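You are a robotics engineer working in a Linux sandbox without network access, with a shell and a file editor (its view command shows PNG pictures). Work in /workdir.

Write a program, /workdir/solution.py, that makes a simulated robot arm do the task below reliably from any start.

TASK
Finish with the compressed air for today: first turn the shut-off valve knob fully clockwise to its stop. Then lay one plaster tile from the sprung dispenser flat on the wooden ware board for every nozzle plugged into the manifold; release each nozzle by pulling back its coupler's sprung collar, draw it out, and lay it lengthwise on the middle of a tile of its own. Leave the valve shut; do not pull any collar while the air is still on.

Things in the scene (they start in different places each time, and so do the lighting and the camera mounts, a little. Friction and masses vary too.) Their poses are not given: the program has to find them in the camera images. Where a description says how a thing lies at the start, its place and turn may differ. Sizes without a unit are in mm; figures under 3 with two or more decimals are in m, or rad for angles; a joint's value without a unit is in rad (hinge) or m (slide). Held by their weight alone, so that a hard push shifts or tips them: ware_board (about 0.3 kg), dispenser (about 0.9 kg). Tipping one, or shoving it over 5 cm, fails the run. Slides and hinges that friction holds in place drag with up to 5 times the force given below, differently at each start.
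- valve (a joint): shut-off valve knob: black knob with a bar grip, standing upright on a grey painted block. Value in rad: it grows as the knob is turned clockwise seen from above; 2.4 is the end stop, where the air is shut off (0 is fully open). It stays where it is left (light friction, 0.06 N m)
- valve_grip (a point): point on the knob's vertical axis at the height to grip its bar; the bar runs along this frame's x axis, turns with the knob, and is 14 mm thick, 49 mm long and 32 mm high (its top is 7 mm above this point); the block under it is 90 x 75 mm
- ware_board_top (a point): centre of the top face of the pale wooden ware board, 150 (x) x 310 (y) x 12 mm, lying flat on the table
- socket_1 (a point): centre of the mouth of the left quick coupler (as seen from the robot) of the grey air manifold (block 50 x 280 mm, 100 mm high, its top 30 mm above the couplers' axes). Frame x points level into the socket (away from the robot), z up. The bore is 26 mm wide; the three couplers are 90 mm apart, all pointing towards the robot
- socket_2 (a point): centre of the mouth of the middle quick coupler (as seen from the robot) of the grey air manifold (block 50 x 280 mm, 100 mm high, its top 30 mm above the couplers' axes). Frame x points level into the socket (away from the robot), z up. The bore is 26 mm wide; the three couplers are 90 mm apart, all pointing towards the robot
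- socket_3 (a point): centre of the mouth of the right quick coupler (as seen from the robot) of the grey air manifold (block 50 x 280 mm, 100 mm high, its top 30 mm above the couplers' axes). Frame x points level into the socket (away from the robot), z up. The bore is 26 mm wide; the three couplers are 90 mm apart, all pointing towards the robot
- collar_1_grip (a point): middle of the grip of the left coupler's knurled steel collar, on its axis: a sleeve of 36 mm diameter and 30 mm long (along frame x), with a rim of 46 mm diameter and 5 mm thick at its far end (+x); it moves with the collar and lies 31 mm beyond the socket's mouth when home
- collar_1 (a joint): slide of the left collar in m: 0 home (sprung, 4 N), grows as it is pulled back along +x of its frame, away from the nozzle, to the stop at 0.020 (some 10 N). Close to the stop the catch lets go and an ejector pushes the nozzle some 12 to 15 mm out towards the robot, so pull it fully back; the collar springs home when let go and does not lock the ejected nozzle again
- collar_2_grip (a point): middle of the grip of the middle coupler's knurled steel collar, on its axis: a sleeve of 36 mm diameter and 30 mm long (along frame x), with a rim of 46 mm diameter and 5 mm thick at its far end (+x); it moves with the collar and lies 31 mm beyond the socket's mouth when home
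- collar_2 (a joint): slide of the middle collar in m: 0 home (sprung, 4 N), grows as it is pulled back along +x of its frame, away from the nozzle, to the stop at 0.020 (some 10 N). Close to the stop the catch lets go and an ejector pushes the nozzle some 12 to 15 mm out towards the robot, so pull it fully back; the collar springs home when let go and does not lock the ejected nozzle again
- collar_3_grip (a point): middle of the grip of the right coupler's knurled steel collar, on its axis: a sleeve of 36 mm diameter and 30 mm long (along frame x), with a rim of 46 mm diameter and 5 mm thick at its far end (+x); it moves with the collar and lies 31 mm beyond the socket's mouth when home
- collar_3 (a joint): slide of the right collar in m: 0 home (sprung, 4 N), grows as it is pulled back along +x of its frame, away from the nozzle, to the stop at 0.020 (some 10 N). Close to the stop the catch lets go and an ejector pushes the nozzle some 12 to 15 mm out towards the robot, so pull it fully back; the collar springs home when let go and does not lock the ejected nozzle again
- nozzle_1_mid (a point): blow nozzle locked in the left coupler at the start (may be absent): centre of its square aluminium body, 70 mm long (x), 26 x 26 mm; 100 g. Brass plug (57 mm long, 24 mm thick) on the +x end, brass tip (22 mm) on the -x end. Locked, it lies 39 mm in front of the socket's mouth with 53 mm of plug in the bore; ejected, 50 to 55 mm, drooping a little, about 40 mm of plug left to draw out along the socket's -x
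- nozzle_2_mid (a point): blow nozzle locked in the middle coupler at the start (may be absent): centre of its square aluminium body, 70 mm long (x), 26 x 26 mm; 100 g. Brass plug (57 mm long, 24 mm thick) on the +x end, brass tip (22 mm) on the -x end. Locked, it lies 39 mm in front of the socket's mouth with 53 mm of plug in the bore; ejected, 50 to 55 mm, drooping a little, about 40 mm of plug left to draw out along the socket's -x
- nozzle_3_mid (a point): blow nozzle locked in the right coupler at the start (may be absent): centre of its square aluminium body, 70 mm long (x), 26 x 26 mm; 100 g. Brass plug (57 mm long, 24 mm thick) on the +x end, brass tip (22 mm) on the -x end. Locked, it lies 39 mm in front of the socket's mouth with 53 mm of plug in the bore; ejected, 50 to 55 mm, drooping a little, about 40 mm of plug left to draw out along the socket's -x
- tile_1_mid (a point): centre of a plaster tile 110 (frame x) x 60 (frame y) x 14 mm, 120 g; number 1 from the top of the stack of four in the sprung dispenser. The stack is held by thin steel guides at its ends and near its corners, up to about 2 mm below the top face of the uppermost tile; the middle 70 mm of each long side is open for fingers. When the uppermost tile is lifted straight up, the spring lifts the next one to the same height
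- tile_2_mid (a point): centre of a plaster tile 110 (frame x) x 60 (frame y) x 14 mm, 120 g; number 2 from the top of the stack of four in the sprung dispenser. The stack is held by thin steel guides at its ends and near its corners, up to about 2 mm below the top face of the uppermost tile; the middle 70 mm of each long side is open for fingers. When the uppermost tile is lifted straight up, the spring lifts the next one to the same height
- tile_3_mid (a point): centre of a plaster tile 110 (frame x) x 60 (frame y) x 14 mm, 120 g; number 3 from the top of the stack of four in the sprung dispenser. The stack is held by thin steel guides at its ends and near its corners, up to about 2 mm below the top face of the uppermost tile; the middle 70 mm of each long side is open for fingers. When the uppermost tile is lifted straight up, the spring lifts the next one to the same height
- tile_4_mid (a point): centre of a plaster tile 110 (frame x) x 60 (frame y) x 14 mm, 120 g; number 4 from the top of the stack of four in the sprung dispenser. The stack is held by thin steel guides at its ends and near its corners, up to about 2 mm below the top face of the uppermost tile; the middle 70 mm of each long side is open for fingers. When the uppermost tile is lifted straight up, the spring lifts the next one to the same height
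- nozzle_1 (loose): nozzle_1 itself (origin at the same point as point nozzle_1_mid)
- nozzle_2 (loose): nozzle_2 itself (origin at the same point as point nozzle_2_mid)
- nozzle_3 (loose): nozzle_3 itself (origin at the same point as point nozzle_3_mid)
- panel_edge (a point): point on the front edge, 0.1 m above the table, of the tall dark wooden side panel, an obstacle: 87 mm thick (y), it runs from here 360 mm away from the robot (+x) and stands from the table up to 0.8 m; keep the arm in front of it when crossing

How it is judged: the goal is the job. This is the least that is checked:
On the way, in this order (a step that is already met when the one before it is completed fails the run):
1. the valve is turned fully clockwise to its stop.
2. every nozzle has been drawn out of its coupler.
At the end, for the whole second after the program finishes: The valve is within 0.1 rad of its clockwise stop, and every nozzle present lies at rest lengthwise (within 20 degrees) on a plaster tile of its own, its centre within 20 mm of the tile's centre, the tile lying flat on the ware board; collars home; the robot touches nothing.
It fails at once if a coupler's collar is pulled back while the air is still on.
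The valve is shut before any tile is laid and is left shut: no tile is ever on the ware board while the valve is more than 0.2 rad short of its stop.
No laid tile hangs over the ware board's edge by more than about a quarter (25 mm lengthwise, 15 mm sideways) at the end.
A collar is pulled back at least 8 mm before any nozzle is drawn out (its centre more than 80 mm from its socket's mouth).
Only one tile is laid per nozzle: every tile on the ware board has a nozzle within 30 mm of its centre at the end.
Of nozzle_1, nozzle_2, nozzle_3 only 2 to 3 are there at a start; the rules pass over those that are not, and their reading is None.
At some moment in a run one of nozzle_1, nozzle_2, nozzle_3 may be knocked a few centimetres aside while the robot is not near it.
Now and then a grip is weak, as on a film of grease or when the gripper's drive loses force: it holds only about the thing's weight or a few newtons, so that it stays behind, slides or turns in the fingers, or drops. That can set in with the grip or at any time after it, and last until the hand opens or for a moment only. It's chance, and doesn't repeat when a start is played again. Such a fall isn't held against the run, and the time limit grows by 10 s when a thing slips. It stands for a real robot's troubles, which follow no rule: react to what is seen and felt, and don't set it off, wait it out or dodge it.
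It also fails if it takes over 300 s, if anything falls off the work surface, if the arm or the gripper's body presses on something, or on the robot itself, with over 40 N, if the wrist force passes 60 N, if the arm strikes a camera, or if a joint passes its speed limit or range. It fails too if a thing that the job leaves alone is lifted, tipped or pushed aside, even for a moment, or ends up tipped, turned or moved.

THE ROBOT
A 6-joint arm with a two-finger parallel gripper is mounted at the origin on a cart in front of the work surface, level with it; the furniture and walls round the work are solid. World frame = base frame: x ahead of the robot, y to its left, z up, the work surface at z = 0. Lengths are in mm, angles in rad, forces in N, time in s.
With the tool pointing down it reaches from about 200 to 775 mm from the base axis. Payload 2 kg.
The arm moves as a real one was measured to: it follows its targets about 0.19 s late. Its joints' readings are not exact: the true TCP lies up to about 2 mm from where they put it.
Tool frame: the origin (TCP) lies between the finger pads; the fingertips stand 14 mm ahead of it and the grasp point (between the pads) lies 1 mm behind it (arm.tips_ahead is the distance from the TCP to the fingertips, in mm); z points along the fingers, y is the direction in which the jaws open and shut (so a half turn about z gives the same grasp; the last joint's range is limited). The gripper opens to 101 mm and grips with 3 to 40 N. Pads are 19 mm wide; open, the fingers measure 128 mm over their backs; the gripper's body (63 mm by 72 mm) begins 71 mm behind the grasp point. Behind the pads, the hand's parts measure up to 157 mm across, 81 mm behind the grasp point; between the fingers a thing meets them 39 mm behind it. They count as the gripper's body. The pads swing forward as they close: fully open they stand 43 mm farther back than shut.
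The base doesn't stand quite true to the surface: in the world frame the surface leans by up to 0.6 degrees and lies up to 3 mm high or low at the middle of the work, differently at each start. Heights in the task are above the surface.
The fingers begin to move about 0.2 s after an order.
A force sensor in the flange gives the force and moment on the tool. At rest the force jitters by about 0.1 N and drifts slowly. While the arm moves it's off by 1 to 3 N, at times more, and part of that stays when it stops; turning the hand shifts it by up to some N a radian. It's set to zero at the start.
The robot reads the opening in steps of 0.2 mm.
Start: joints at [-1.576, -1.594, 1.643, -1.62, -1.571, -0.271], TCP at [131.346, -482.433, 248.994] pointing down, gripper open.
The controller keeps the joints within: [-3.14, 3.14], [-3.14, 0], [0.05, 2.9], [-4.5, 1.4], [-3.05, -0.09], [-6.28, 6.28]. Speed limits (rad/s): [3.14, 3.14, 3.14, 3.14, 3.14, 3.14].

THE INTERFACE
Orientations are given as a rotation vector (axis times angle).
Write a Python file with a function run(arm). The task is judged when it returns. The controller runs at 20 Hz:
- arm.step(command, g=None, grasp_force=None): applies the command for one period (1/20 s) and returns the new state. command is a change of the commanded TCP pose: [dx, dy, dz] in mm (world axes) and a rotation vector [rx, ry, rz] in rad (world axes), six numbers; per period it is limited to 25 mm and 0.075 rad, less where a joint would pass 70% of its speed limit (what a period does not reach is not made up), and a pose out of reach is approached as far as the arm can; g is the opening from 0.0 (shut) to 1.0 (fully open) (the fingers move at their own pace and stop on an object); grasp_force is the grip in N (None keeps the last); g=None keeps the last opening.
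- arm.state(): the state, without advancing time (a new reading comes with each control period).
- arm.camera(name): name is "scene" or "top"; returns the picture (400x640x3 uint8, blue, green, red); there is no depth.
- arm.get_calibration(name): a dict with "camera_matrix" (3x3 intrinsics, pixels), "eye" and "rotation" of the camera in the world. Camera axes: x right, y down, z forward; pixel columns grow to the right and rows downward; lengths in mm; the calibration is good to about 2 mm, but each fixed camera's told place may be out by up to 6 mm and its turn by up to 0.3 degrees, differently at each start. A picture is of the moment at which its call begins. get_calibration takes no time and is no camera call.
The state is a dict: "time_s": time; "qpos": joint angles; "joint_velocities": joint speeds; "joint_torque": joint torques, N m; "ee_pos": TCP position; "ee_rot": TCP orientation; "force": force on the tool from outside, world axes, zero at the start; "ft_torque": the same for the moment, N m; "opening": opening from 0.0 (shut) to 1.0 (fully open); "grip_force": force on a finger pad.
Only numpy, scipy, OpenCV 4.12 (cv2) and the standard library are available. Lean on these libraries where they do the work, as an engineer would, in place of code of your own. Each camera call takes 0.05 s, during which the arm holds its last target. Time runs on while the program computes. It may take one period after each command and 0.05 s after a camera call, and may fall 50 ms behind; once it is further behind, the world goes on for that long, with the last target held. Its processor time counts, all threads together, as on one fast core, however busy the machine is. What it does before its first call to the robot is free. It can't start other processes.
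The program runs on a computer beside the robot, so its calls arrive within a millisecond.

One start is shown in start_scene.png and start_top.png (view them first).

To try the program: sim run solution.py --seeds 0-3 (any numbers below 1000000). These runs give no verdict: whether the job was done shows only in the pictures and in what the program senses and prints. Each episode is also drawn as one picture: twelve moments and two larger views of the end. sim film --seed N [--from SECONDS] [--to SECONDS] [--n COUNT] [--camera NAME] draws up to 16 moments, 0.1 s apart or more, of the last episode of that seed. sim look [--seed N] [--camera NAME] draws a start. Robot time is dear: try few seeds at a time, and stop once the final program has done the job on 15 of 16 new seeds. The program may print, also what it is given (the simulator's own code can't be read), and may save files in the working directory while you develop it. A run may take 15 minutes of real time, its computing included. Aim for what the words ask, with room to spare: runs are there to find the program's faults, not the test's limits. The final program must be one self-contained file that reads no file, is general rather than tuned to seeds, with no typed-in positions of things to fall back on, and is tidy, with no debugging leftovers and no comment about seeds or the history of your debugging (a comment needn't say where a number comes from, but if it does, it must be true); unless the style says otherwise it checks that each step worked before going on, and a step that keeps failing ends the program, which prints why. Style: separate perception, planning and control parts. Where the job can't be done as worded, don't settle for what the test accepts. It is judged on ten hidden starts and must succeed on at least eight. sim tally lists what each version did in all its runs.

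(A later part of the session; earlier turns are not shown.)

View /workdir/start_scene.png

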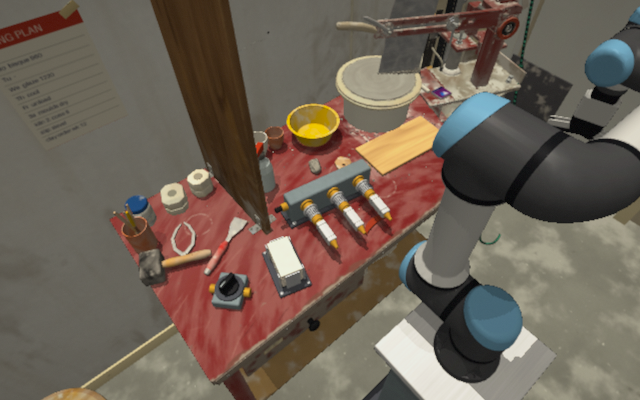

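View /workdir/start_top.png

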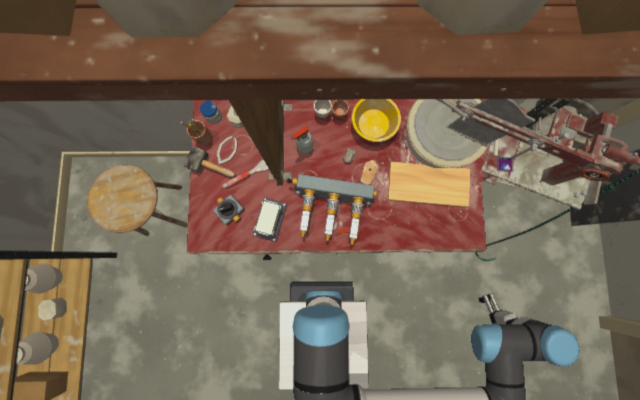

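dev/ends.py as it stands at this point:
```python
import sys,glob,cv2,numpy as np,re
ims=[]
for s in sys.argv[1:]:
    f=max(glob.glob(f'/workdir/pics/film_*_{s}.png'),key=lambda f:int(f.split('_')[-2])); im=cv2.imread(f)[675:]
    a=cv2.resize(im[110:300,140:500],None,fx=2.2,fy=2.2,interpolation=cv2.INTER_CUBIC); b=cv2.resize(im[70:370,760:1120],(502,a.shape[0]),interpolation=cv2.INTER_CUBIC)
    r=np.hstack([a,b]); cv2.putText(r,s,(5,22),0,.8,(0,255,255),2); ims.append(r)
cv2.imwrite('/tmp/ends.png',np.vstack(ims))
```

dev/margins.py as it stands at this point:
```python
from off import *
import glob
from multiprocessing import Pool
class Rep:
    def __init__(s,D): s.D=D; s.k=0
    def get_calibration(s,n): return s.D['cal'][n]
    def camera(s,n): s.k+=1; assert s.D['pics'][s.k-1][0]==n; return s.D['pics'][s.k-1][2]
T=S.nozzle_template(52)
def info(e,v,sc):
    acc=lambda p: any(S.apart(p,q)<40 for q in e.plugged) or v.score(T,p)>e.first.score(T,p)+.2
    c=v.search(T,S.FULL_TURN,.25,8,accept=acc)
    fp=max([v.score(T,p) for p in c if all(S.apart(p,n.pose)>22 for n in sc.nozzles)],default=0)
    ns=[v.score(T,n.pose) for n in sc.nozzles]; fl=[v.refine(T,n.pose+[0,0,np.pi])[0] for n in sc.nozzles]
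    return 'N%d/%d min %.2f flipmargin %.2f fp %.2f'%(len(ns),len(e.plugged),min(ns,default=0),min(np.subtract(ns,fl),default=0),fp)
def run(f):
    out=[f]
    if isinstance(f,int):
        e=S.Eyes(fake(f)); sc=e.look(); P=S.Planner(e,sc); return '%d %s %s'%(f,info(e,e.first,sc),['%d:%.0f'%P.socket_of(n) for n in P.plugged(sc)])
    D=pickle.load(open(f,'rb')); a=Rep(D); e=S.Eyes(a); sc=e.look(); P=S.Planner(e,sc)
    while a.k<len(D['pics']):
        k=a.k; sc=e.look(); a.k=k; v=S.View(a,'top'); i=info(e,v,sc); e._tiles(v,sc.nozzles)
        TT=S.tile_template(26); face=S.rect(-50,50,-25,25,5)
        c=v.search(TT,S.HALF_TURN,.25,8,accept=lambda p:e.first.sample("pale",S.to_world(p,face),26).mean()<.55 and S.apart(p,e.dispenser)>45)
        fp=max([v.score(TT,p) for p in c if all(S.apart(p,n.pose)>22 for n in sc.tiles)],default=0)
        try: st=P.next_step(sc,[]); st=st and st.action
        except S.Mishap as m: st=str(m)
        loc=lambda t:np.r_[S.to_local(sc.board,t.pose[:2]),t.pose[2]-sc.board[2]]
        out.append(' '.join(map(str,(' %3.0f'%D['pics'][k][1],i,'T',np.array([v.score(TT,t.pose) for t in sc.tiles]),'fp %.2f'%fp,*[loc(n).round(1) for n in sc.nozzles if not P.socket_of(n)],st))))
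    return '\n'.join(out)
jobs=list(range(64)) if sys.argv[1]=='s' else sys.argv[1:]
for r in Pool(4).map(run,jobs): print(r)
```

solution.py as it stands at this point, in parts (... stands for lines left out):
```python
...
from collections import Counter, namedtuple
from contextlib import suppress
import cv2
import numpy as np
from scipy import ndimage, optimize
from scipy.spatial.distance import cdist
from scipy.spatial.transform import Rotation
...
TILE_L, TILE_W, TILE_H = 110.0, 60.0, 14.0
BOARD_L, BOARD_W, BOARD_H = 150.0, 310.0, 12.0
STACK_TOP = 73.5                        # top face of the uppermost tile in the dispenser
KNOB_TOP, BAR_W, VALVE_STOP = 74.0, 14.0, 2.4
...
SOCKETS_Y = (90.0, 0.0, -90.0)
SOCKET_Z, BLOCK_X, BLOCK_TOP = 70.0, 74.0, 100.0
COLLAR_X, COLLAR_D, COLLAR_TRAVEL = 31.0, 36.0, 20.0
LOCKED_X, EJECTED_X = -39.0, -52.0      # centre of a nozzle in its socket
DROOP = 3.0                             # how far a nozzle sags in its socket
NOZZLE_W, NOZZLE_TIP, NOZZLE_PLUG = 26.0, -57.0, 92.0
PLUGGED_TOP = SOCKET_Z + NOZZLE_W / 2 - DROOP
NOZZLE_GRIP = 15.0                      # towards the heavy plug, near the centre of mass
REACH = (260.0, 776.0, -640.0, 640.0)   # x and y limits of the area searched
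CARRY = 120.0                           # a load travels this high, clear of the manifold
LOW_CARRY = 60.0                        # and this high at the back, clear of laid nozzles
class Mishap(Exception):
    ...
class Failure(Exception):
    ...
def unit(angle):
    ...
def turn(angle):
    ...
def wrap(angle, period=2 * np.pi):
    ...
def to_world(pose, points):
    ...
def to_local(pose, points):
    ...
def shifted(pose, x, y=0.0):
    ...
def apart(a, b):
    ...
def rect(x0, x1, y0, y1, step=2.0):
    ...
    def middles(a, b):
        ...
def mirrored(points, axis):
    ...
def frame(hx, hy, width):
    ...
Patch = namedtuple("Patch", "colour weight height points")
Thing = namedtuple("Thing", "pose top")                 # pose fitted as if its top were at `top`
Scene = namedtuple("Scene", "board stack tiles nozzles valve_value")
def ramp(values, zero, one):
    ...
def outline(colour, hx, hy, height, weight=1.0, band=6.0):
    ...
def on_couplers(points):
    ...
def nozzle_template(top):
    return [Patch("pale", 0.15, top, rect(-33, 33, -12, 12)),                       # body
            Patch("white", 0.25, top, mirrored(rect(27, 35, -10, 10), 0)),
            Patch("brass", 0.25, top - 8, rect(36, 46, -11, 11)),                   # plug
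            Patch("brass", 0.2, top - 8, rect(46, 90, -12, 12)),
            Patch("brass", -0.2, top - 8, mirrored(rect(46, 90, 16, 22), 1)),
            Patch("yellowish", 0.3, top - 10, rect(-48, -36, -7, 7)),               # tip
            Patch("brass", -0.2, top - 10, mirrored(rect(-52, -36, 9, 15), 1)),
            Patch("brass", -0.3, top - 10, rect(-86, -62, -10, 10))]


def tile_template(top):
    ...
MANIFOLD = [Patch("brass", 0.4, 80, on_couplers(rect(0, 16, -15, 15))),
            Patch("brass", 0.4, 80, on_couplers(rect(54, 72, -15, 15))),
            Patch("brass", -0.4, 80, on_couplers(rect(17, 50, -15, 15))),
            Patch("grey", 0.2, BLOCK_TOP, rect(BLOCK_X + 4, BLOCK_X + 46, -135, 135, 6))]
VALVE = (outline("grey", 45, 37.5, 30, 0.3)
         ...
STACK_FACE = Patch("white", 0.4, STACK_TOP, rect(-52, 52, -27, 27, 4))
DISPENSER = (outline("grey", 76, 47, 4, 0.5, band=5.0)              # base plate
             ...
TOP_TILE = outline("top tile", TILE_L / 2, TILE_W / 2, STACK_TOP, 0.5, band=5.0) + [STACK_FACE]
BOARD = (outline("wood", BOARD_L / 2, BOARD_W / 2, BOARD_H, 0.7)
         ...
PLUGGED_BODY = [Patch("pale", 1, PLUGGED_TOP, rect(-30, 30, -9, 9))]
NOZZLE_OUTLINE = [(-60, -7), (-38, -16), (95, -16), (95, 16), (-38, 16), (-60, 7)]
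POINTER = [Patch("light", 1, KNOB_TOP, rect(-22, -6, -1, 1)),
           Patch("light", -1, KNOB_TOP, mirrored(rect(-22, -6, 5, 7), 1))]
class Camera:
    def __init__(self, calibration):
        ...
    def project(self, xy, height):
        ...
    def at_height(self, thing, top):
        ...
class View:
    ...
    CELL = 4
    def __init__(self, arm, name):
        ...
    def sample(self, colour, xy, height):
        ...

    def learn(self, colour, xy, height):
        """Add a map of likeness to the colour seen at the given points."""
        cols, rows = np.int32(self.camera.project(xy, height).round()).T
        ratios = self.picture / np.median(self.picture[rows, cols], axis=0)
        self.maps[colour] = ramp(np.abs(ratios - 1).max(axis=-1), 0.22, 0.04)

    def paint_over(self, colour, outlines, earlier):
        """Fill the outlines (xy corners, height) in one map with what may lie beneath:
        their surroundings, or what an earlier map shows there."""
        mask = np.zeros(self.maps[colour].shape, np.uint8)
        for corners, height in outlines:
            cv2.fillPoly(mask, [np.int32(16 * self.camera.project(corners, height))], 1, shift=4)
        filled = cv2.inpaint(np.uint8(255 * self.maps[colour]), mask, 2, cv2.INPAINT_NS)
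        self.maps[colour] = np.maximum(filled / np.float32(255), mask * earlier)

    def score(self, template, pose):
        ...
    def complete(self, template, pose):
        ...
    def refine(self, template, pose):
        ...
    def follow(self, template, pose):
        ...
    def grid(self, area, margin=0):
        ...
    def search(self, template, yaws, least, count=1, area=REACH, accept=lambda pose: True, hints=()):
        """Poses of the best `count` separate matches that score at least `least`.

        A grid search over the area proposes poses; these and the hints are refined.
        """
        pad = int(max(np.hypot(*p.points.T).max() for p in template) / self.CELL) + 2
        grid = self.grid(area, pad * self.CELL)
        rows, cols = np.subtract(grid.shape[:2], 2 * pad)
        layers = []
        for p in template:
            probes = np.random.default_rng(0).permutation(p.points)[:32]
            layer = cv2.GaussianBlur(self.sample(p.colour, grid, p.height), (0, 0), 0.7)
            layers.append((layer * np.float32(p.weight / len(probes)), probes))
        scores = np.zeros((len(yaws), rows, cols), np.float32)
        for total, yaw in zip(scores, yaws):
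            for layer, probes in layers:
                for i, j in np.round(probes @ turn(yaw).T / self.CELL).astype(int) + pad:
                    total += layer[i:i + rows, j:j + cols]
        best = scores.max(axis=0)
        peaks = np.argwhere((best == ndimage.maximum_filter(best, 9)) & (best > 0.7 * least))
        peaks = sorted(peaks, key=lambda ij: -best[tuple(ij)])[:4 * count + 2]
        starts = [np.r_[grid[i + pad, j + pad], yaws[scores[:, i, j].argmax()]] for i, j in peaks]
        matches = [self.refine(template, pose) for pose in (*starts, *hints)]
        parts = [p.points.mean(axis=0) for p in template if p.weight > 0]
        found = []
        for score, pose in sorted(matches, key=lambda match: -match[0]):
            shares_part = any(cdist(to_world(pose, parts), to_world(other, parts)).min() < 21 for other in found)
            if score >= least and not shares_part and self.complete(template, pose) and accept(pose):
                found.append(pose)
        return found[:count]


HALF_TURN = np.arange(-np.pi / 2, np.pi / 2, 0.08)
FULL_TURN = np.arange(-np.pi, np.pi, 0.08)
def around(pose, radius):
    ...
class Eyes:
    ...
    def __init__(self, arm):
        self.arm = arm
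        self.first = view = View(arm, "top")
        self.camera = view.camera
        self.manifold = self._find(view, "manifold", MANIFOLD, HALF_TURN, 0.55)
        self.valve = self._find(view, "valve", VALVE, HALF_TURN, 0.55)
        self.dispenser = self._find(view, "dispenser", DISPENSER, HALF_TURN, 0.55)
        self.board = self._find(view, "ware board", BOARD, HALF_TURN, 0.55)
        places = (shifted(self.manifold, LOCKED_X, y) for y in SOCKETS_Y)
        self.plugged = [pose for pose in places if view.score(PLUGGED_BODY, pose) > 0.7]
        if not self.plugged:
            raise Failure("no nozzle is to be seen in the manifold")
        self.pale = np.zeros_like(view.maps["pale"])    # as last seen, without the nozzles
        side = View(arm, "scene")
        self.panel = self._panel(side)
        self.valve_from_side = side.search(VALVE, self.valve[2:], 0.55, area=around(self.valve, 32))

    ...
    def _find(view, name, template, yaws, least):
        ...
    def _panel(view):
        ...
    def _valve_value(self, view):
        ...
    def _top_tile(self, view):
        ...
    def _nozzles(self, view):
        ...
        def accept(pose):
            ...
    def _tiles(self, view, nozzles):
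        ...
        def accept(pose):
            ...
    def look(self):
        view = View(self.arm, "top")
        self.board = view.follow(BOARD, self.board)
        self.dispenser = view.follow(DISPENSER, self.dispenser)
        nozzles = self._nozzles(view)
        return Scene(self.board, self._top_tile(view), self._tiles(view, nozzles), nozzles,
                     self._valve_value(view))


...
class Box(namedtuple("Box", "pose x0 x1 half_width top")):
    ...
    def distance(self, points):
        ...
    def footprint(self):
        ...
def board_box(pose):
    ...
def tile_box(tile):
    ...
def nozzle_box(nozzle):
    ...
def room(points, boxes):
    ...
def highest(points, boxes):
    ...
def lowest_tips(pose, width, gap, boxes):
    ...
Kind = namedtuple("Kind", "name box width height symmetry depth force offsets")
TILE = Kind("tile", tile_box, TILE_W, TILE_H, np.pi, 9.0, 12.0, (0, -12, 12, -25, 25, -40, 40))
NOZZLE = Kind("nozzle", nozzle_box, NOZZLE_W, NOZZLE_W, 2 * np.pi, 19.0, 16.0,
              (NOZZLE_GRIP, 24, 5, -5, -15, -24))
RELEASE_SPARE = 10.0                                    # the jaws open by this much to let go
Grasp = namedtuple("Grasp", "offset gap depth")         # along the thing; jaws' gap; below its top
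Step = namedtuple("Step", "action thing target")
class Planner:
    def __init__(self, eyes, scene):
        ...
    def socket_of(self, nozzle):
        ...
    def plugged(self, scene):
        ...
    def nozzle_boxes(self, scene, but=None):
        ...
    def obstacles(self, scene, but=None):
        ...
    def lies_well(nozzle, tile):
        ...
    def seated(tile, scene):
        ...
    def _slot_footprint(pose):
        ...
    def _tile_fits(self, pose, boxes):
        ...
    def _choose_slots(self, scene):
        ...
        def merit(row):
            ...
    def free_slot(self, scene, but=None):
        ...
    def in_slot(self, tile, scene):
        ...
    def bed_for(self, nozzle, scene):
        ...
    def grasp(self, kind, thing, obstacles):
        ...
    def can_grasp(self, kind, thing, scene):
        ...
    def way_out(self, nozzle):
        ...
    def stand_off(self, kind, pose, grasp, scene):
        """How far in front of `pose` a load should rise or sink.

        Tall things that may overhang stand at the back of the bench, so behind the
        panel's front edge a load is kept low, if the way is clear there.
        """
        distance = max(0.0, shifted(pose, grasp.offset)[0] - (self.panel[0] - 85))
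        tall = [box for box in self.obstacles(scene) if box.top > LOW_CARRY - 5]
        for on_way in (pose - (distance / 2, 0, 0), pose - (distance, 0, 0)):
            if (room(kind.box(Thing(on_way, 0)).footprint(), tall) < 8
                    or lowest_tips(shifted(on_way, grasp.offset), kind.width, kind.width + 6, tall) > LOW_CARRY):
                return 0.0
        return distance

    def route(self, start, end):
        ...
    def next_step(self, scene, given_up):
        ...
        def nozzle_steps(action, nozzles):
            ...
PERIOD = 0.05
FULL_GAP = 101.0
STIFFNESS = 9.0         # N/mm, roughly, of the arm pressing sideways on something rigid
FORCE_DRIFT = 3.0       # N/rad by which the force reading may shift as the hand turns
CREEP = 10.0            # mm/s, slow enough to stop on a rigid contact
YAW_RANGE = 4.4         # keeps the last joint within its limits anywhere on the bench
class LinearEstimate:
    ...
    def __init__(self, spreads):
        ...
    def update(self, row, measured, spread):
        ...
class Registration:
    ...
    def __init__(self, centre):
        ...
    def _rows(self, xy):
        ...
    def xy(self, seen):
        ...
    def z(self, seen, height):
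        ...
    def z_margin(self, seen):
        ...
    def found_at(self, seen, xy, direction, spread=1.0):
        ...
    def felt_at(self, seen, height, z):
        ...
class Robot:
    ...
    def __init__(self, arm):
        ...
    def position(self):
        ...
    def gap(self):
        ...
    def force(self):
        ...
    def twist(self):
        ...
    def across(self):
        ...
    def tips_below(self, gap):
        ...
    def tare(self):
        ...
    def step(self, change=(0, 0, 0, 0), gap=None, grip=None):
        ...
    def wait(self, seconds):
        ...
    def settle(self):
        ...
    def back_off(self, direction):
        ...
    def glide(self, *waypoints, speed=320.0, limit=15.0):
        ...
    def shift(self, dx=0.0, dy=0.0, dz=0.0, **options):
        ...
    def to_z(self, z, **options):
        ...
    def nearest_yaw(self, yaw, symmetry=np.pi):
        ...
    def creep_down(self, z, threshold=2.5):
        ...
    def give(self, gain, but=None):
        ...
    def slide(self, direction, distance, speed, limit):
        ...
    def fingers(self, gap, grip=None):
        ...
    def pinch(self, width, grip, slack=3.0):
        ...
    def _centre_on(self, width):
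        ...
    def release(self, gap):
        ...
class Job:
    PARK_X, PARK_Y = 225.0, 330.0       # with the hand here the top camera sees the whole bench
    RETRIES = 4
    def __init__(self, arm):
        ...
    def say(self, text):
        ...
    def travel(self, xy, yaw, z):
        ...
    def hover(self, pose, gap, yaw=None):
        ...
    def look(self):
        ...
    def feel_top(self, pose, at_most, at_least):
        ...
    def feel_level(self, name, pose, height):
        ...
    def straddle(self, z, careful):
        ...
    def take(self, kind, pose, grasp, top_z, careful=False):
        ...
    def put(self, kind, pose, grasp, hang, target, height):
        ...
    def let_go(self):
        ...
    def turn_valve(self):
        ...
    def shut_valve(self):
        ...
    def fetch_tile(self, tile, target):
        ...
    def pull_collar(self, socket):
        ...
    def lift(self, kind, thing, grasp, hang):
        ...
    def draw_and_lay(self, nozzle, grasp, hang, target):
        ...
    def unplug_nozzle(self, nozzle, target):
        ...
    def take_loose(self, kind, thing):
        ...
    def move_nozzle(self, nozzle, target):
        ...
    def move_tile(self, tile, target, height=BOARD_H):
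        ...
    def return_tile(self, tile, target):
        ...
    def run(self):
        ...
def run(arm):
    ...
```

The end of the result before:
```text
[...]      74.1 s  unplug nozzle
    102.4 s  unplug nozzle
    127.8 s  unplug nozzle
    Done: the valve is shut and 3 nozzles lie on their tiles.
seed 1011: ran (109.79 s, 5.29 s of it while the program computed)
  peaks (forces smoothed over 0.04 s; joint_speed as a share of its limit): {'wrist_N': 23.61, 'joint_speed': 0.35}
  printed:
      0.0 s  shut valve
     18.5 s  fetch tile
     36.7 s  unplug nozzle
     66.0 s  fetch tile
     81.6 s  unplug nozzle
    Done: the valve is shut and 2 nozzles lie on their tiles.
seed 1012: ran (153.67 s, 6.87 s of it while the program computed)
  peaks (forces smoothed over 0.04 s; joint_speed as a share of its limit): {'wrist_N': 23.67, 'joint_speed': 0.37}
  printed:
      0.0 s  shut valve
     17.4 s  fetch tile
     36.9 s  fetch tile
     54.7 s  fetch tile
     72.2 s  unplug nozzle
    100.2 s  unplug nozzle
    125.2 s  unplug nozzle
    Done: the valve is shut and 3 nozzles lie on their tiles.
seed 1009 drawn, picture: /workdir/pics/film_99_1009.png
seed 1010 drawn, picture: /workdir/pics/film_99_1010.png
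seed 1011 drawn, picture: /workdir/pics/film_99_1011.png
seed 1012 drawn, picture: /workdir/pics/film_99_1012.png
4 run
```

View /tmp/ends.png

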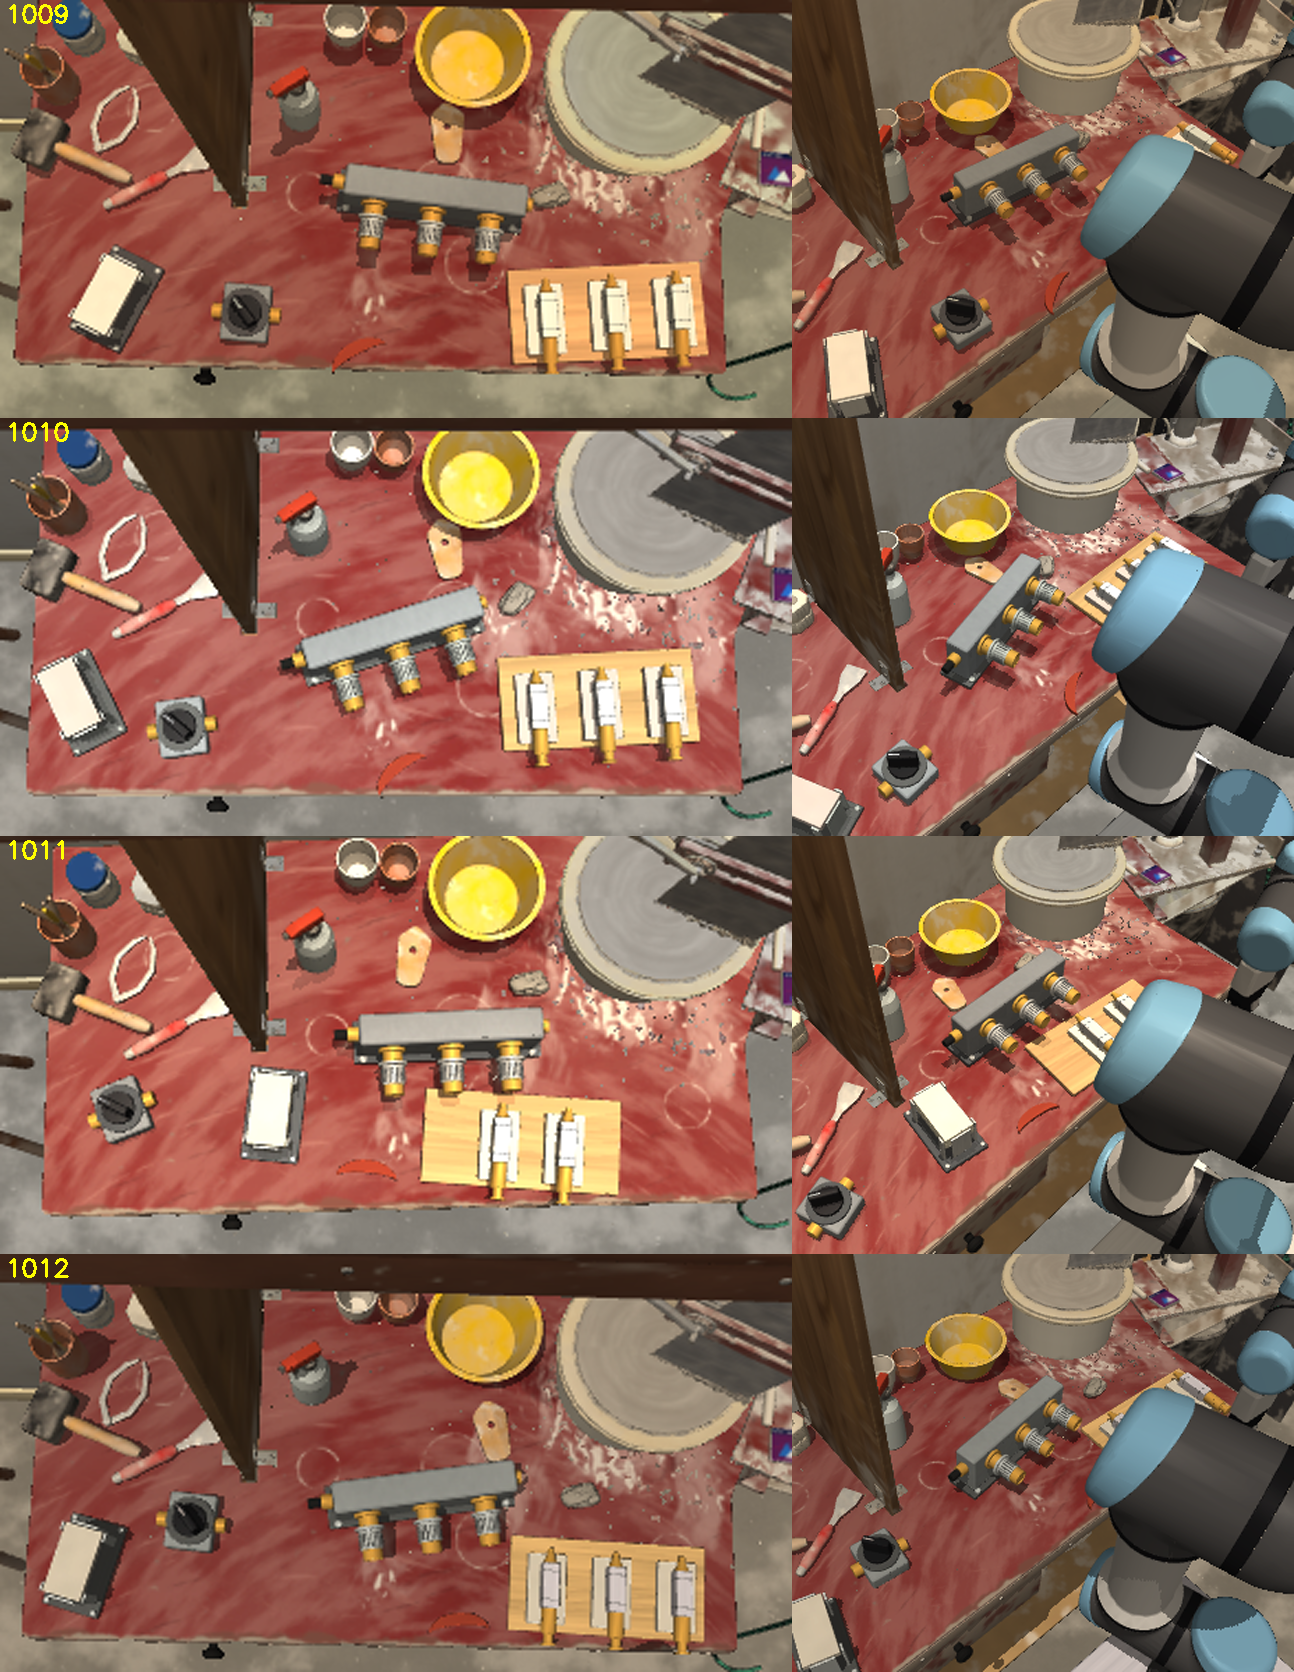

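```bash
cd /workdir && sim film --seed 1009 --from 62 --to 92 --n 12 --camera top; sim run solution.py --seeds 1013-1016 2>&1 | cut -c1-200; python3 dev/ends.py 1013 1014 1015 1016
```

View /tmp/ends.png

```text
picture: /workdir/pics/part_1_1009.png
seed 1013: ran (116.43 s, 5.23 s of it while the program computed)
  peaks (forces smoothed over 0.04 s; joint_speed as a share of its limit): {'wrist_N': 23.5, 'joint_speed': 0.41}
  printed:
      0.0 s  shut valve
     20.2 s  fetch tile
     39.3 s  fetch tile
     56.1 s  unplug nozzle
     87.2 s  unplug nozzle
    Done: the valve is shut and 2 nozzles lie on their tiles.
seed 1014: ran (111.11 s, 5.36 s of it while the program computed)
  peaks (forces smoothed over 0.04 s; joint_speed as a share of its limit): {'wrist_N': 24.0, 'joint_speed': 0.39}
  printed:
      0.0 s  shut valve
     17.5 s  fetch tile
     37.0 s  fetch tile
     54.0 s  unplug nozzle
     82.6 s  unplug nozzle
    Done: the valve is shut and 2 nozzles lie on their tiles.
seed 1015: ran (198.17 s, 11.87 s of it while the program computed)
  peaks (forces smoothed over 0.04 s; joint_speed as a share of its limit): {'wrist_N': 24.31, 'joint_speed': 0.41}
  printed:
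      0.0 s  shut valve
     20.8 s  fetch tile
     39.5 s  fetch tile
     55.1 s  unplug nozzle
     83.1 s  fetch tile
     98.8 s  unplug nozzle
    124.0 s  unplug nozzle
    149.5 s  move nozzle
    157.8 s  move nozzle: the fingers met something 14 mm above their goal
    160.3 s  move nozzle
    168.7 s  move nozzle: the fingers met something 14 mm above their goal
    171.4 s  move nozzle
    179.6 s  move nozzle: the fingers met something 14 mm above their goal
    183.4 s  move nozzle
    192.4 s  move nozzle: the fingers met something 14 mm above their goal
    Done: the valve is shut and 3 nozzles lie on their tiles.
seed 1016: ran (132.95 s, 5.75 s of it while the program computed)
  peaks (forces smoothed over 0.04 s; joint_speed as a share of its limit): {'wrist_N': 24.44, 'joint_speed': 0.37}
  printed:
      0.0 s  shut valve
     17.4 s  fetch tile
     36.6 s  fetch tile
     53.2 s  unplug nozzle
     82.0 s  move nozzle
     93.6 s  the grip is weak
    104.2 s  unplug nozzle
    Done: the valve is shut and 2 nozzles lie on their tiles.
seed 1013 drawn, picture: /workdir/pics/film_103_1013.png
seed 1014 drawn, picture: /workdir/pics/film_103_1014.png
seed 1015 drawn, picture: /workdir/pics/film_103_1015.png
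seed 1016 drawn, picture: /workdir/pics/film_103_1016.png
4 run
```

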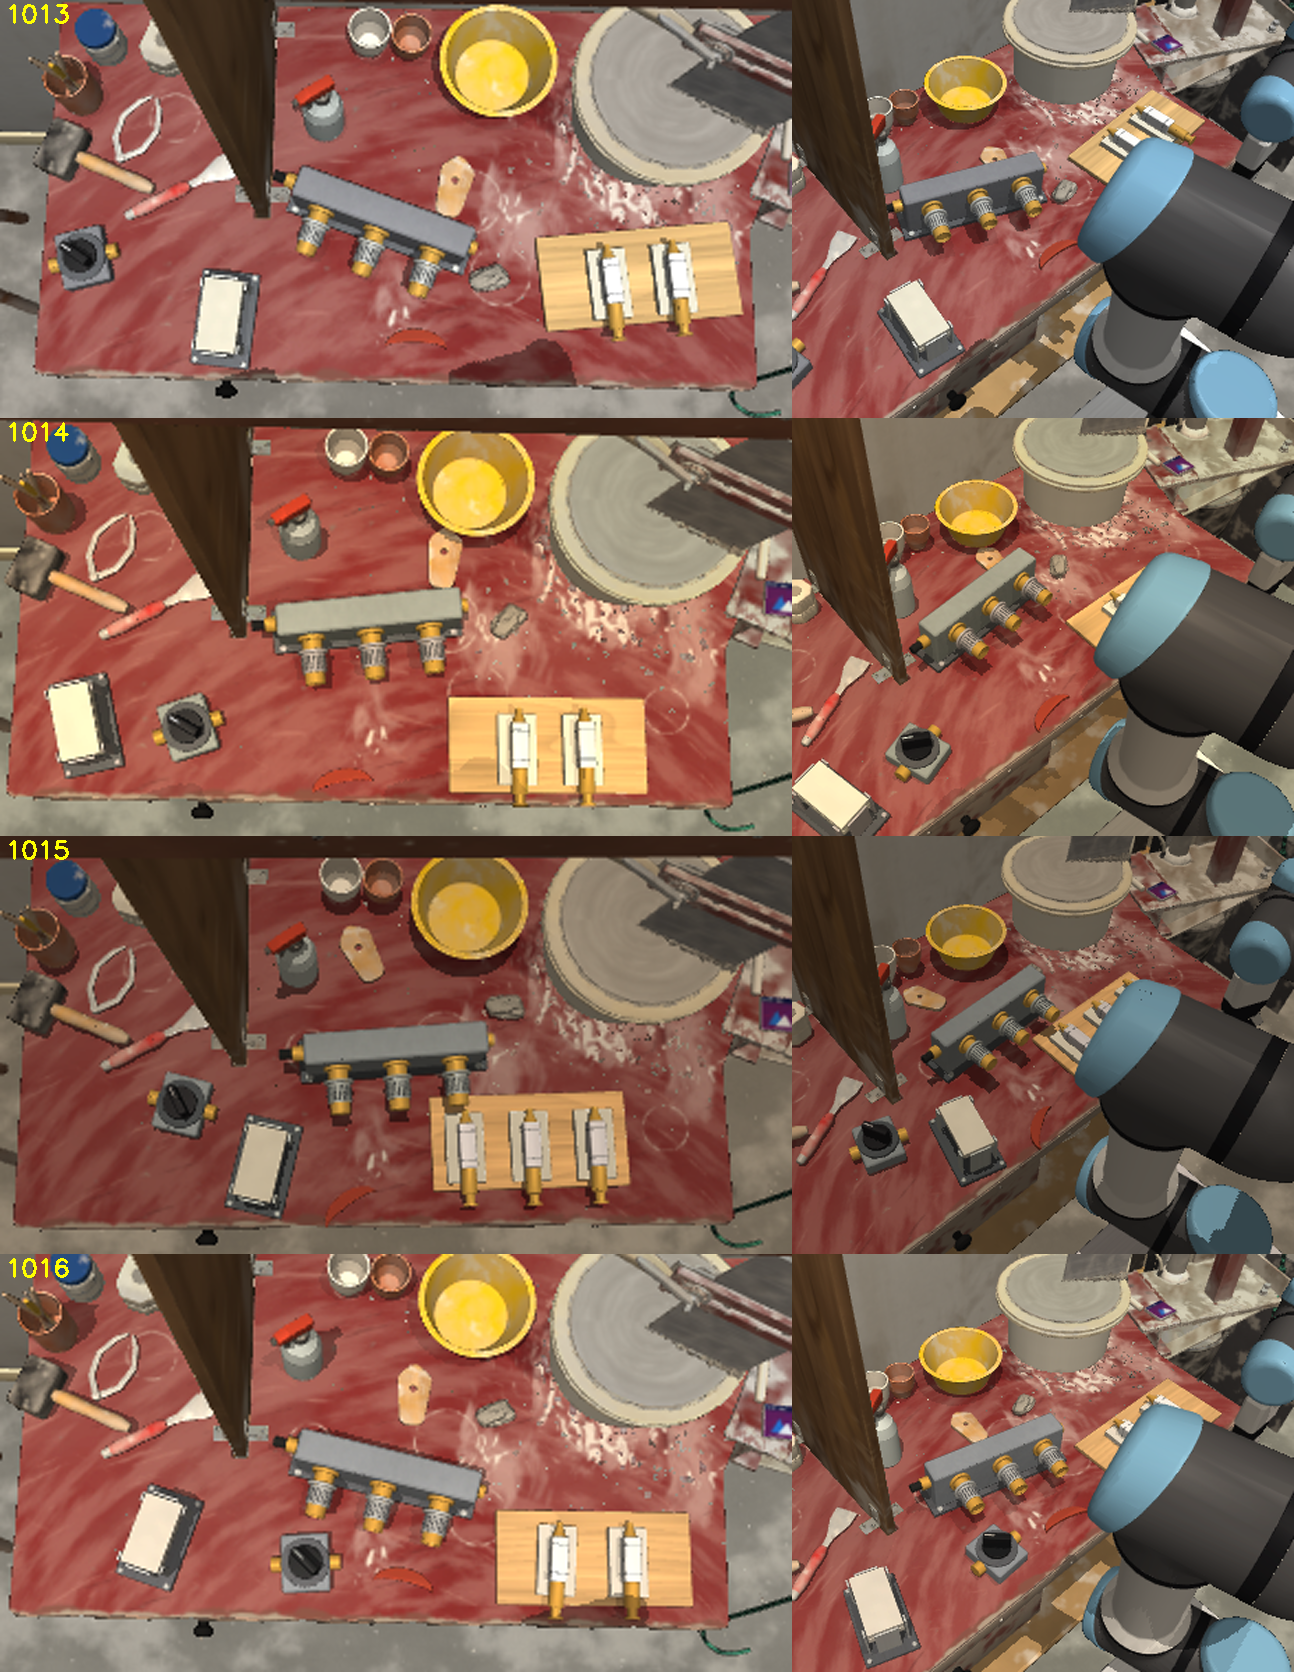

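```bash
cd /workdir && sim film --seed 1015 --from 146 --to 196 --n 12 --camera top; sim run dev/wrap.py --seeds 1015 2>&1 | cut -c1-250
```

View /workdir/pics/part_1_1009.png

```text
picture: /workdir/pics/part_2_1015.png
seed 1015: ran (197.92 s, 11.67 s of it while the program computed)
  peaks (forces smoothed over 0.04 s; joint_speed as a share of its limit): {'wrist_N': 24.17, 'joint_speed': 0.41}
  printed:
      0.0 s  shut valve
       look 20.6 valve 2.52 stack [0. 0. 0.] tiles noz s0:-40 s1:-40 s2:-39
     20.6 s  fetch tile
       look 39.2 valve 2.52 stack [0. 0. 0.] tiles [ -8.97 -99.4   -0.  ] noz s0:-40 s1:-40 s2:-39
     39.2 s  fetch tile
       look 54.8 valve 2.52 stack [0. 0. 0.] tiles [-9.17  1.73 -0.  ] [ -9.   -99.48  -0.  ] noz s0:-40 s1:-40 s2:-40
     54.8 s  unplug nozzle
       look 84.1 valve 2.52 stack [0. 0. 0.] tiles [-9.11  1.71 -0.  ] [ -9.04 -99.44  -0.  ] noz [-10.14 -98.4   -3.16] s0:-40 s1:-40
     84.1 s  fetch tile
       look 99.6 valve 2.52 stack [0. 0. 0.] tiles [ -9.61 102.66  -0.  ] [-9.09  1.74 -0.  ] [ -9.01 -99.41  -0.  ] noz [-10.15 -98.34  -3.15] s0:-40 s1:-40
     99.6 s  unplug nozzle
       look 124.7 valve 2.52 stack [0. 0. 0.] tiles [ -9.58 102.65  -0.  ] [-8.99  1.76 -0.  ] [ -9.05 -99.43  -0.  ] noz [-10.71   2.49  -3.15] [-10.14 -98.4   -3.16] s0:-40
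    124.7 s  unplug nozzle
       look 150.3 valve 2.52 stack [0. 0. 0.] tiles [-9.    1.74 -0.  ] [ -9.05 -99.39  -0.  ] [ -9.85 102.63   0.  ] noz [-10.14 -98.4   -3.16] [-10.78   2.37  -3.16] [-16.86  81.6    2.75]
    150.3 s  move nozzle
    158.6 s  move nozzle: the fingers met something 14 mm above their goal
       look 161.2 valve 2.52 stack [0. 0. 0.] tiles [-9.03  1.76 -0.  ] [ -8.97 -99.43  -0.  ] [ -9.8  102.6    0.01] noz [-10.74   2.54  -3.15] [-10.14 -98.4   -3.16] [-15.52  81.4    2.77]
    161.2 s  move nozzle
    169.4 s  move nozzle: the fingers met something 14 mm above their goal
       look 172.0 valve 2.52 stack [0. 0. 0.] tiles [-9.01  1.77 -0.  ] [ -9.   -99.43  -0.  ] [ -9.8  102.55   0.  ] noz [-10.74   2.54  -3.15] [-10.15 -98.4   -3.16] [-15.17  81.36   2.77]
    172.0 s  move nozzle
    180.4 s  move nozzle: the fingers met something 14 mm above their goal
       look 183.0 valve 2.52 stack [0. 0. 0.] tiles [-9.03  1.76 -0.  ] [ -9.   -99.43  -0.  ] [ -9.47 102.62  -0.  ] noz [-10.74   2.53  -3.15] [-10.16 -98.38  -3.16] [ -7.85 101.02  -3.16]
       look 183.9 valve 2.52 stack [0. 0. 0.] tiles [-9.01  1.74 -0.  ] [ -9.01 -99.41  -0.  ] [ -9.6  102.69   0.  ] noz [-10.72   2.45  -3.15] [-10.15 -98.4   -3.16] [-14.61  81.18   2.78]
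    183.9 s  move nozzle
    192.0 s  move nozzle: the fingers met something 14 mm above their goal
       look 194.6 valve 2.52 stack [0. 0. 0.] tiles [-9.03  1.76 -0.  ] [ -8.99 -99.44  -0.  ] [ -9.44 102.65  -0.  ] noz [-10.74   2.57  -3.15] [-10.15 -98.41  -3.16] [ -7.84 100.9   -3.16]
       look 195.7 valve 2.52 stack [0. 0. 0.] tiles [-8.96  1.72 -0.  ] [ -9.05 -99.43  -0.  ] [ -9.49 102.67  -0.  ] noz [-10.16 -98.38  -3.16] [-10.72   2.49  -3.15] [ -7.86 100.86  -3.16]
    Done: the valve is shut and 3 nozzles lie on their tiles.
    reg [ 5.12 -8.29 -0.94 -1.12] [0.4  4.8  4.51] slots [(-8, -102), (-8, 0), (-8, 102)]
    /workdir/data/run_830583154053.pkl
seed 1015 drawn, picture: /workdir/pics/film_104_1015.png
1 run
```

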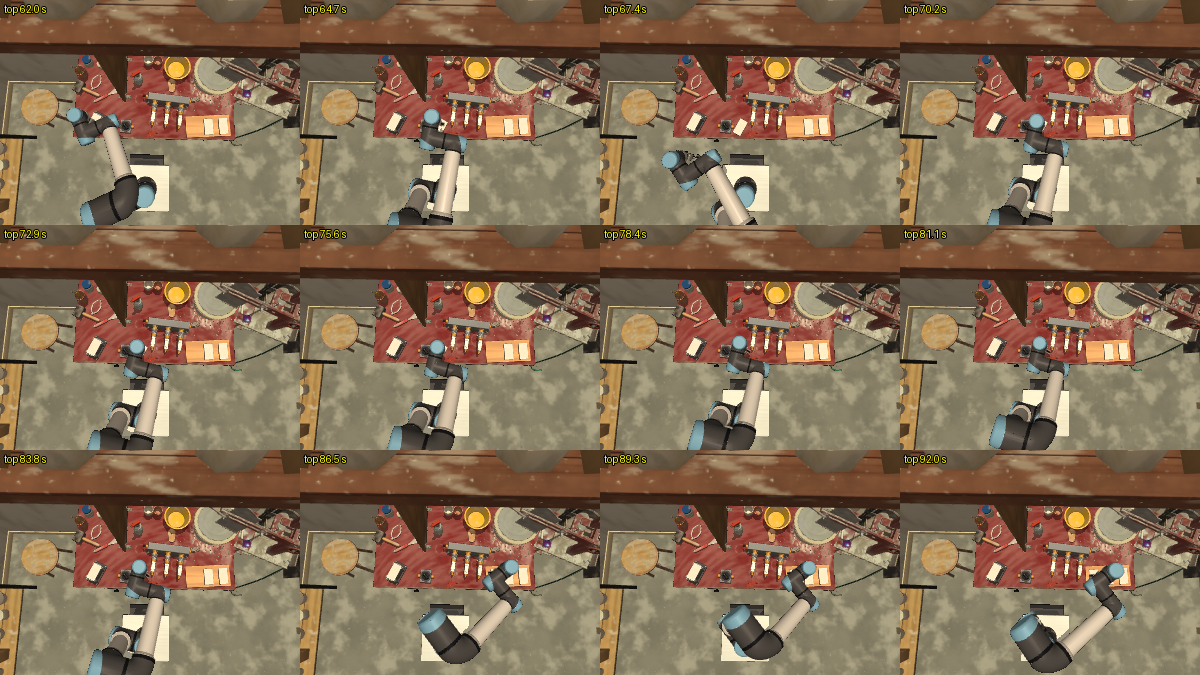

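```bash
cd /workdir && cp solution.py dev/solution_v1.py && python3 - <<'E'
s=open('solution.py').read()
def rep(a,b):
    global s
    assert s.count(a)==1,a; s=s.replace(a,b)
rep('''Patch("brass", -0.3, top - 10, rect(-86, -62, -10, 10))]''','''Patch("new brass", -0.3, top - 10, rect(-86, -62, -10, 10))]            # tells tip from plug''')
rep('''    def paint_over(''','''    def compare(self, earlier):
        """Add a map of the brass that an earlier view does not show."""
        self.maps["new brass"] = np.maximum(self.maps["brass"] - earlier.maps["brass"], 0)

    def paint_over(''')
rep('''        self.camera = view.camera
''','''        view.compare(view)
        self.camera = view.camera
''')
rep('''        view = View(self.arm, "top")
''','''        view = View(self.arm, "top")
        view.compare(self.first)
''')
rep('''            shares_part = any(cdist(to_world(pose, parts), to_world(other, parts)).min() < 21 for other in found)
            if score >= least and not shares_part and self.complete(template, pose) and accept(pose):
''','''            separate = all(cdist(to_world(pose, parts), to_world(other, parts)).min() > 21 for other in found)
            if score >= least and separate and self.complete(template, pose) and accept(pose):
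''')
rep('''            if (room(kind.box(Thing(on_way, 0)).footprint(), tall) < 8
                    or lowest_tips(shifted(on_way, grasp.offset), kind.width, kind.width + 6, tall) > LOW_CARRY):
''','''            tips = lowest_tips(shifted(on_way, grasp.offset), kind.width, kind.width + 6, tall)
            if tips > LOW_CARRY or room(kind.box(Thing(on_way, 0)).footprint(), tall) < 8:
''')
open('solution.py','w').write(s)
E
cd dev; python3 - <<'E'
s=open('margins.py').read()
s=s.replace("v=S.View(a,'top'); i=","v=S.View(a,'top'); v.compare(e.first); i=")
s=s.replace("    return 'N%d","""    sk=[]
    for n,s0 in zip(sc.nozzles,ns):
        alt=[v.refine(T,S.shifted(S.shifted(n.pose,55)+[0,0,d],-55)) for d in(-.45,.45)]
        sk+=[s0-a for a,p in alt if abs(p[2]-n.pose[2])>.15]
    return 'skew %.2f '%min(sk,default=9)+'N%d""")
open('margins.py','w').write(s)
E
OMP_NUM_THREADS=1 python3 margins.py ../data/run_*.pkl > /tmp/m.txt; grep -A14 run_830583154053 /tmp/m.txt | cut -c1-190; echo; echo lowest skew; grep skew /tmp/m.txt | sort -k3,3n | head -8 | cut -c1-190; echo lowest score; grep skew /tmp/m.txt | sort -k6,6n | head -5| cut -c1-190; echo lowest flip;  grep skew /tmp/m.txt | sort -k8,8n | head -5| cut -c1-190; echo miscount; grep -E 'N(1/2|2/3|1/3|0/)' /tmp/m.txt | cut -c1-190; echo last lines; grep -B1 '^\.\./data' /tmp/m.txt | grep skew | awk '{print $NF}' | sort | uniq -c;  OMP_NUM_THREADS=1 python3 margins.py s | awk '{print $1,$3,$4,$6,$8,$10}' | paste - - - -
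```

```text
../data/run_830583154053.pkl
  21 skew 0.11 N3/3 min 0.83 flipmargin 0.12 fp 0.00 T [] fp 0.00 fetch tile
  39 skew 0.11 N3/3 min 0.83 flipmargin 0.12 fp 0.00 T [0.83] fp 0.00 fetch tile
  55 skew 0.11 N3/3 min 0.83 flipmargin 0.11 fp 0.00 T [0.84 0.84] fp 0.00 unplug nozzle
  84 skew 0.19 N3/3 min 0.84 flipmargin 0.15 fp 0.00 T [0.84 0.81] fp 0.00 [-10.1 -98.4  -3.2] fetch tile
 100 skew 0.20 N3/3 min 0.84 flipmargin 0.16 fp 0.69 T [0.84 0.84 0.81] fp 0.45 [-10.2 -98.3  -3.2] unplug nozzle
 125 skew 0.18 N3/3 min 0.86 flipmargin 0.19 fp 0.69 T [0.84 0.81 0.81] fp 0.45 [-10.7   2.5  -3.2] [-10.1 -98.4  -3.2] unplug nozzle
 150 skew 0.12 N3/3 min 0.93 flipmargin 0.31 fp 0.00 T [0.82 0.81 0.81] fp 0.45 [-10.1 -98.4  -3.2] [-10.8   2.4  -3.2] [ -9.8 102.8  -3.2] None
 161 skew 0.14 N3/3 min 0.94 flipmargin 0.33 fp 0.00 T [0.82 0.81 0.81] fp 0.45 [-10.7   2.5  -3.2] [-10.1 -98.4  -3.2] [ -9.7 102.3  -3.2] None
 172 skew 0.12 N3/3 min 0.95 flipmargin 0.36 fp 0.00 T [0.81 0.81 0.81] fp 0.45 [-10.7   2.5  -3.2] [-10.2 -98.4  -3.2] [ -7.9 102.1  -3.1] None
 183 skew 0.14 N3/3 min 0.96 flipmargin 0.38 fp 0.00 T [0.81 0.81 0.8 ] fp 0.45 [-10.7   2.5  -3.2] [-10.2 -98.4  -3.2] [ -7.9 101.5  -3.1] None
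 184 skew 0.14 N3/3 min 0.95 flipmargin 0.37 fp 0.00 T [0.81 0.81 0.81] fp 0.45 [-10.7   2.4  -3.2] [-10.2 -98.4  -3.2] [ -7.9 101.5  -3.1] None
 195 skew 0.15 N3/3 min 0.96 flipmargin 0.40 fp 0.00 T [0.81 0.81 0.8 ] fp 0.45 [-10.7   2.6  -3.2] [-10.1 -98.4  -3.2] [ -7.8 101.3  -3.1] None
 196 skew 0.15 N3/3 min 0.96 flipmargin 0.40 fp 0.00 T [0.81 0.81 0.81] fp 0.45 [-10.2 -98.4  -3.2] [-10.7   2.5  -3.2] [ -7.8 101.4  -3.1] None
../data/run_834565968520.pkl

lowest skew
 196 skew 0.07 N2/2 min 0.69 flipmargin 0.07 fp 0.00 T [0.72 0.63] fp 0.52 [   5.7 -119.6   -3.2] [ 18.4 -43.   -3. ] move nozzle
  17 skew 0.09 N3/3 min 0.83 flipmargin 0.09 fp 0.00 T [] fp 0.00 fetch tile
  21 skew 0.11 N3/3 min 0.83 flipmargin 0.12 fp 0.00 T [] fp 0.00 fetch tile
  39 skew 0.11 N3/3 min 0.83 flipmargin 0.12 fp 0.00 T [0.83] fp 0.00 fetch tile
  55 skew 0.11 N3/3 min 0.83 flipmargin 0.11 fp 0.00 T [0.84 0.84] fp 0.00 unplug nozzle
 151 skew 0.11 N2/2 min 1.01 flipmargin 0.38 fp 0.00 T [0.73 0.72] fp 0.00 [-8.7  3.7 -0.2] [-12.8  50.7  -0. ] move nozzle
  34 skew 0.12 N3/3 min 0.83 flipmargin 0.08 fp 0.00 T [0.78] fp 0.00 move tile
  47 skew 0.12 N3/3 min 0.83 flipmargin 0.08 fp 0.00 T [0.78 0.77] fp 0.48 move tile
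lowest score
 196 skew 0.07 N2/2 min 0.69 flipmargin 0.07 fp 0.00 T [0.72 0.63] fp 0.52 [   5.7 -119.6   -3.2] [ 18.4 -43.   -3. ] move nozzle
  85 skew 0.16 N2/2 min 0.73 flipmargin 0.15 fp 0.00 T [0.79 0.73] fp 0.00 [ -2.2 -54.3  -3.1] unplug nozzle
  86 skew 0.14 N2/2 min 0.73 flipmargin 0.20 fp 0.00 T [0.73 0.68] fp 0.39 [ -0.5 -60.5  -3.1] unplug nozzle
  87 skew 0.14 N2/2 min 0.73 flipmargin 0.20 fp 0.00 T [0.73 0.67] fp 0.39 [ -0.6 -60.6  -3.1] unplug nozzle
 140 skew 0.13 N2/2 min 0.73 flipmargin 0.21 fp 0.00 T [0.69 0.68] fp 0.00 [-3.3 42.4 -0.1] [ -0.5 -59.8  -3.1] None
lowest flip
 196 skew 0.07 N2/2 min 0.69 flipmargin 0.07 fp 0.00 T [0.72 0.63] fp 0.52 [   5.7 -119.6   -3.2] [ 18.4 -43.   -3. ] move nozzle
  34 skew 0.12 N3/3 min 0.83 flipmargin 0.08 fp 0.00 T [0.78] fp 0.00 move tile
  47 skew 0.12 N3/3 min 0.83 flipmargin 0.08 fp 0.00 T [0.78 0.77] fp 0.48 move tile
  17 skew 0.09 N3/3 min 0.83 flipmargin 0.09 fp 0.00 T [] fp 0.00 fetch tile
  71 skew 0.21 N3/3 min 0.83 flipmargin 0.09 fp 0.00 T [0.8  0.77] fp 0.48 [ -17.1 -117.5   -0. ] move tile
miscount
 171 skew 9.00 N1/2 min 0.79 flipmargin 0.26 fp 0.00 T [0.71 0.59] fp 0.37 [  2.3 -72.   -3.2] move nozzle
last lines
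     19 None
      1 nozzle
0 9.00 N3/3 0.87 0.15 0.00	1 9.00 N2/2 0.84 0.19 0.00	2 0.26 N2/2 0.87 0.16 0.00	3 9.00 N2/2 0.84 0.13 0.00
4 0.17 N2/2 0.87 0.14 0.00	5 0.27 N3/3 0.87 0.14 0.00	6 9.00 N3/3 0.84 0.17 0.00	7 0.14 N2/2 0.88 0.18 0.00
8 9.00 N2/2 0.84 0.12 0.00	9 0.16 N3/3 0.84 0.13 0.00	10 0.40 N2/2 0.86 0.15 0.00	11 9.00 N3/3 0.86 0.15 0.00
12 9.00 N3/3 0.86 0.16 0.00	13 0.18 N2/2 0.84 0.16 0.00	14 9.00 N2/2 0.89 0.17 0.00	15 9.00 N2/2 0.86 0.18 0.00
16 9.00 N2/2 0.87 0.16 0.00	17 0.22 N2/2 0.85 0.17 0.00	18 0.40 N2/2 0.87 0.17 0.00	19 9.00 N3/3 0.86 0.17 0.00
20 9.00 N2/2 0.86 0.19 0.00	21 0.26 N3/3 0.84 0.11 0.00	22 0.41 N3/3 0.87 0.13 0.00	23 0.09 N3/3 0.82 0.08 0.00
24 9.00 N3/3 0.82 0.12 0.00	25 9.00 N2/2 0.87 0.21 0.00	26 0.28 N2/2 0.87 0.20 0.00	27 9.00 N2/2 0.86 0.15 0.00
28 0.41 N3/3 0.83 0.14 0.00	29 0.26 N2/2 0.89 0.17 0.00	30 9.00 N2/2 0.82 0.15 0.00	31 0.11 N3/3 0.84 0.16 0.00
32 0.23 N2/2 0.85 0.17 0.00	33 9.00 N3/3 0.86 0.18 0.00	34 0.22 N3/3 0.84 0.18 0.00	35 9.00 N3/3 0.82 0.16 0.00
36 9.00 N2/2 0.85 0.18 0.00	37 0.18 N2/2 0.85 0.17 0.00	38 0.14 N3/3 0.86 0.15 0.00	39 0.25 N3/3 0.84 0.12 0.00
40 9.00 N2/2 0.86 0.17 0.00	41 9.00 N2/2 0.79 0.14 0.00	42 0.12 N3/3 0.83 0.17 0.00	43 0.24 N2/2 0.82 0.14 0.00
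44 0.35 N2/2 0.84 0.17 0.00	45 9.00 N3/3 0.84 0.18 0.00	46 0.47 N3/3 0.85 0.18 0.00	47 9.00 N3/3 0.86 0.16 0.00
48 0.11 N3/3 0.85 0.15 0.00	49 9.00 N2/2 0.84 0.17 0.00	50 9.00 N2/2 0.83 0.14 0.00	51 0.37 N2/2 0.86 0.17 0.00
52 0.28 N3/3 0.86 0.17 0.00	53 0.20 N2/2 0.84 0.13 0.00	54 9.00 N2/2 0.83 0.16 0.00	55 9.00 N2/2 0.84 0.12 0.00
56 9.00 N3/3 0.83 0.08 0.00	57 0.34 N3/3 0.84 0.14 0.00	58 9.00 N2/2 0.83 0.14 0.00	59 9.00 N3/3 0.85 0.19 0.00
60 9.00 N2/2 0.83 0.16 0.00	61 0.45 N3/3 0.85 0.20 0.00	62 0.32 N3/3 0.85 0.14 0.00	63 0.35 N3/3 0.84 0.14 0.00
```

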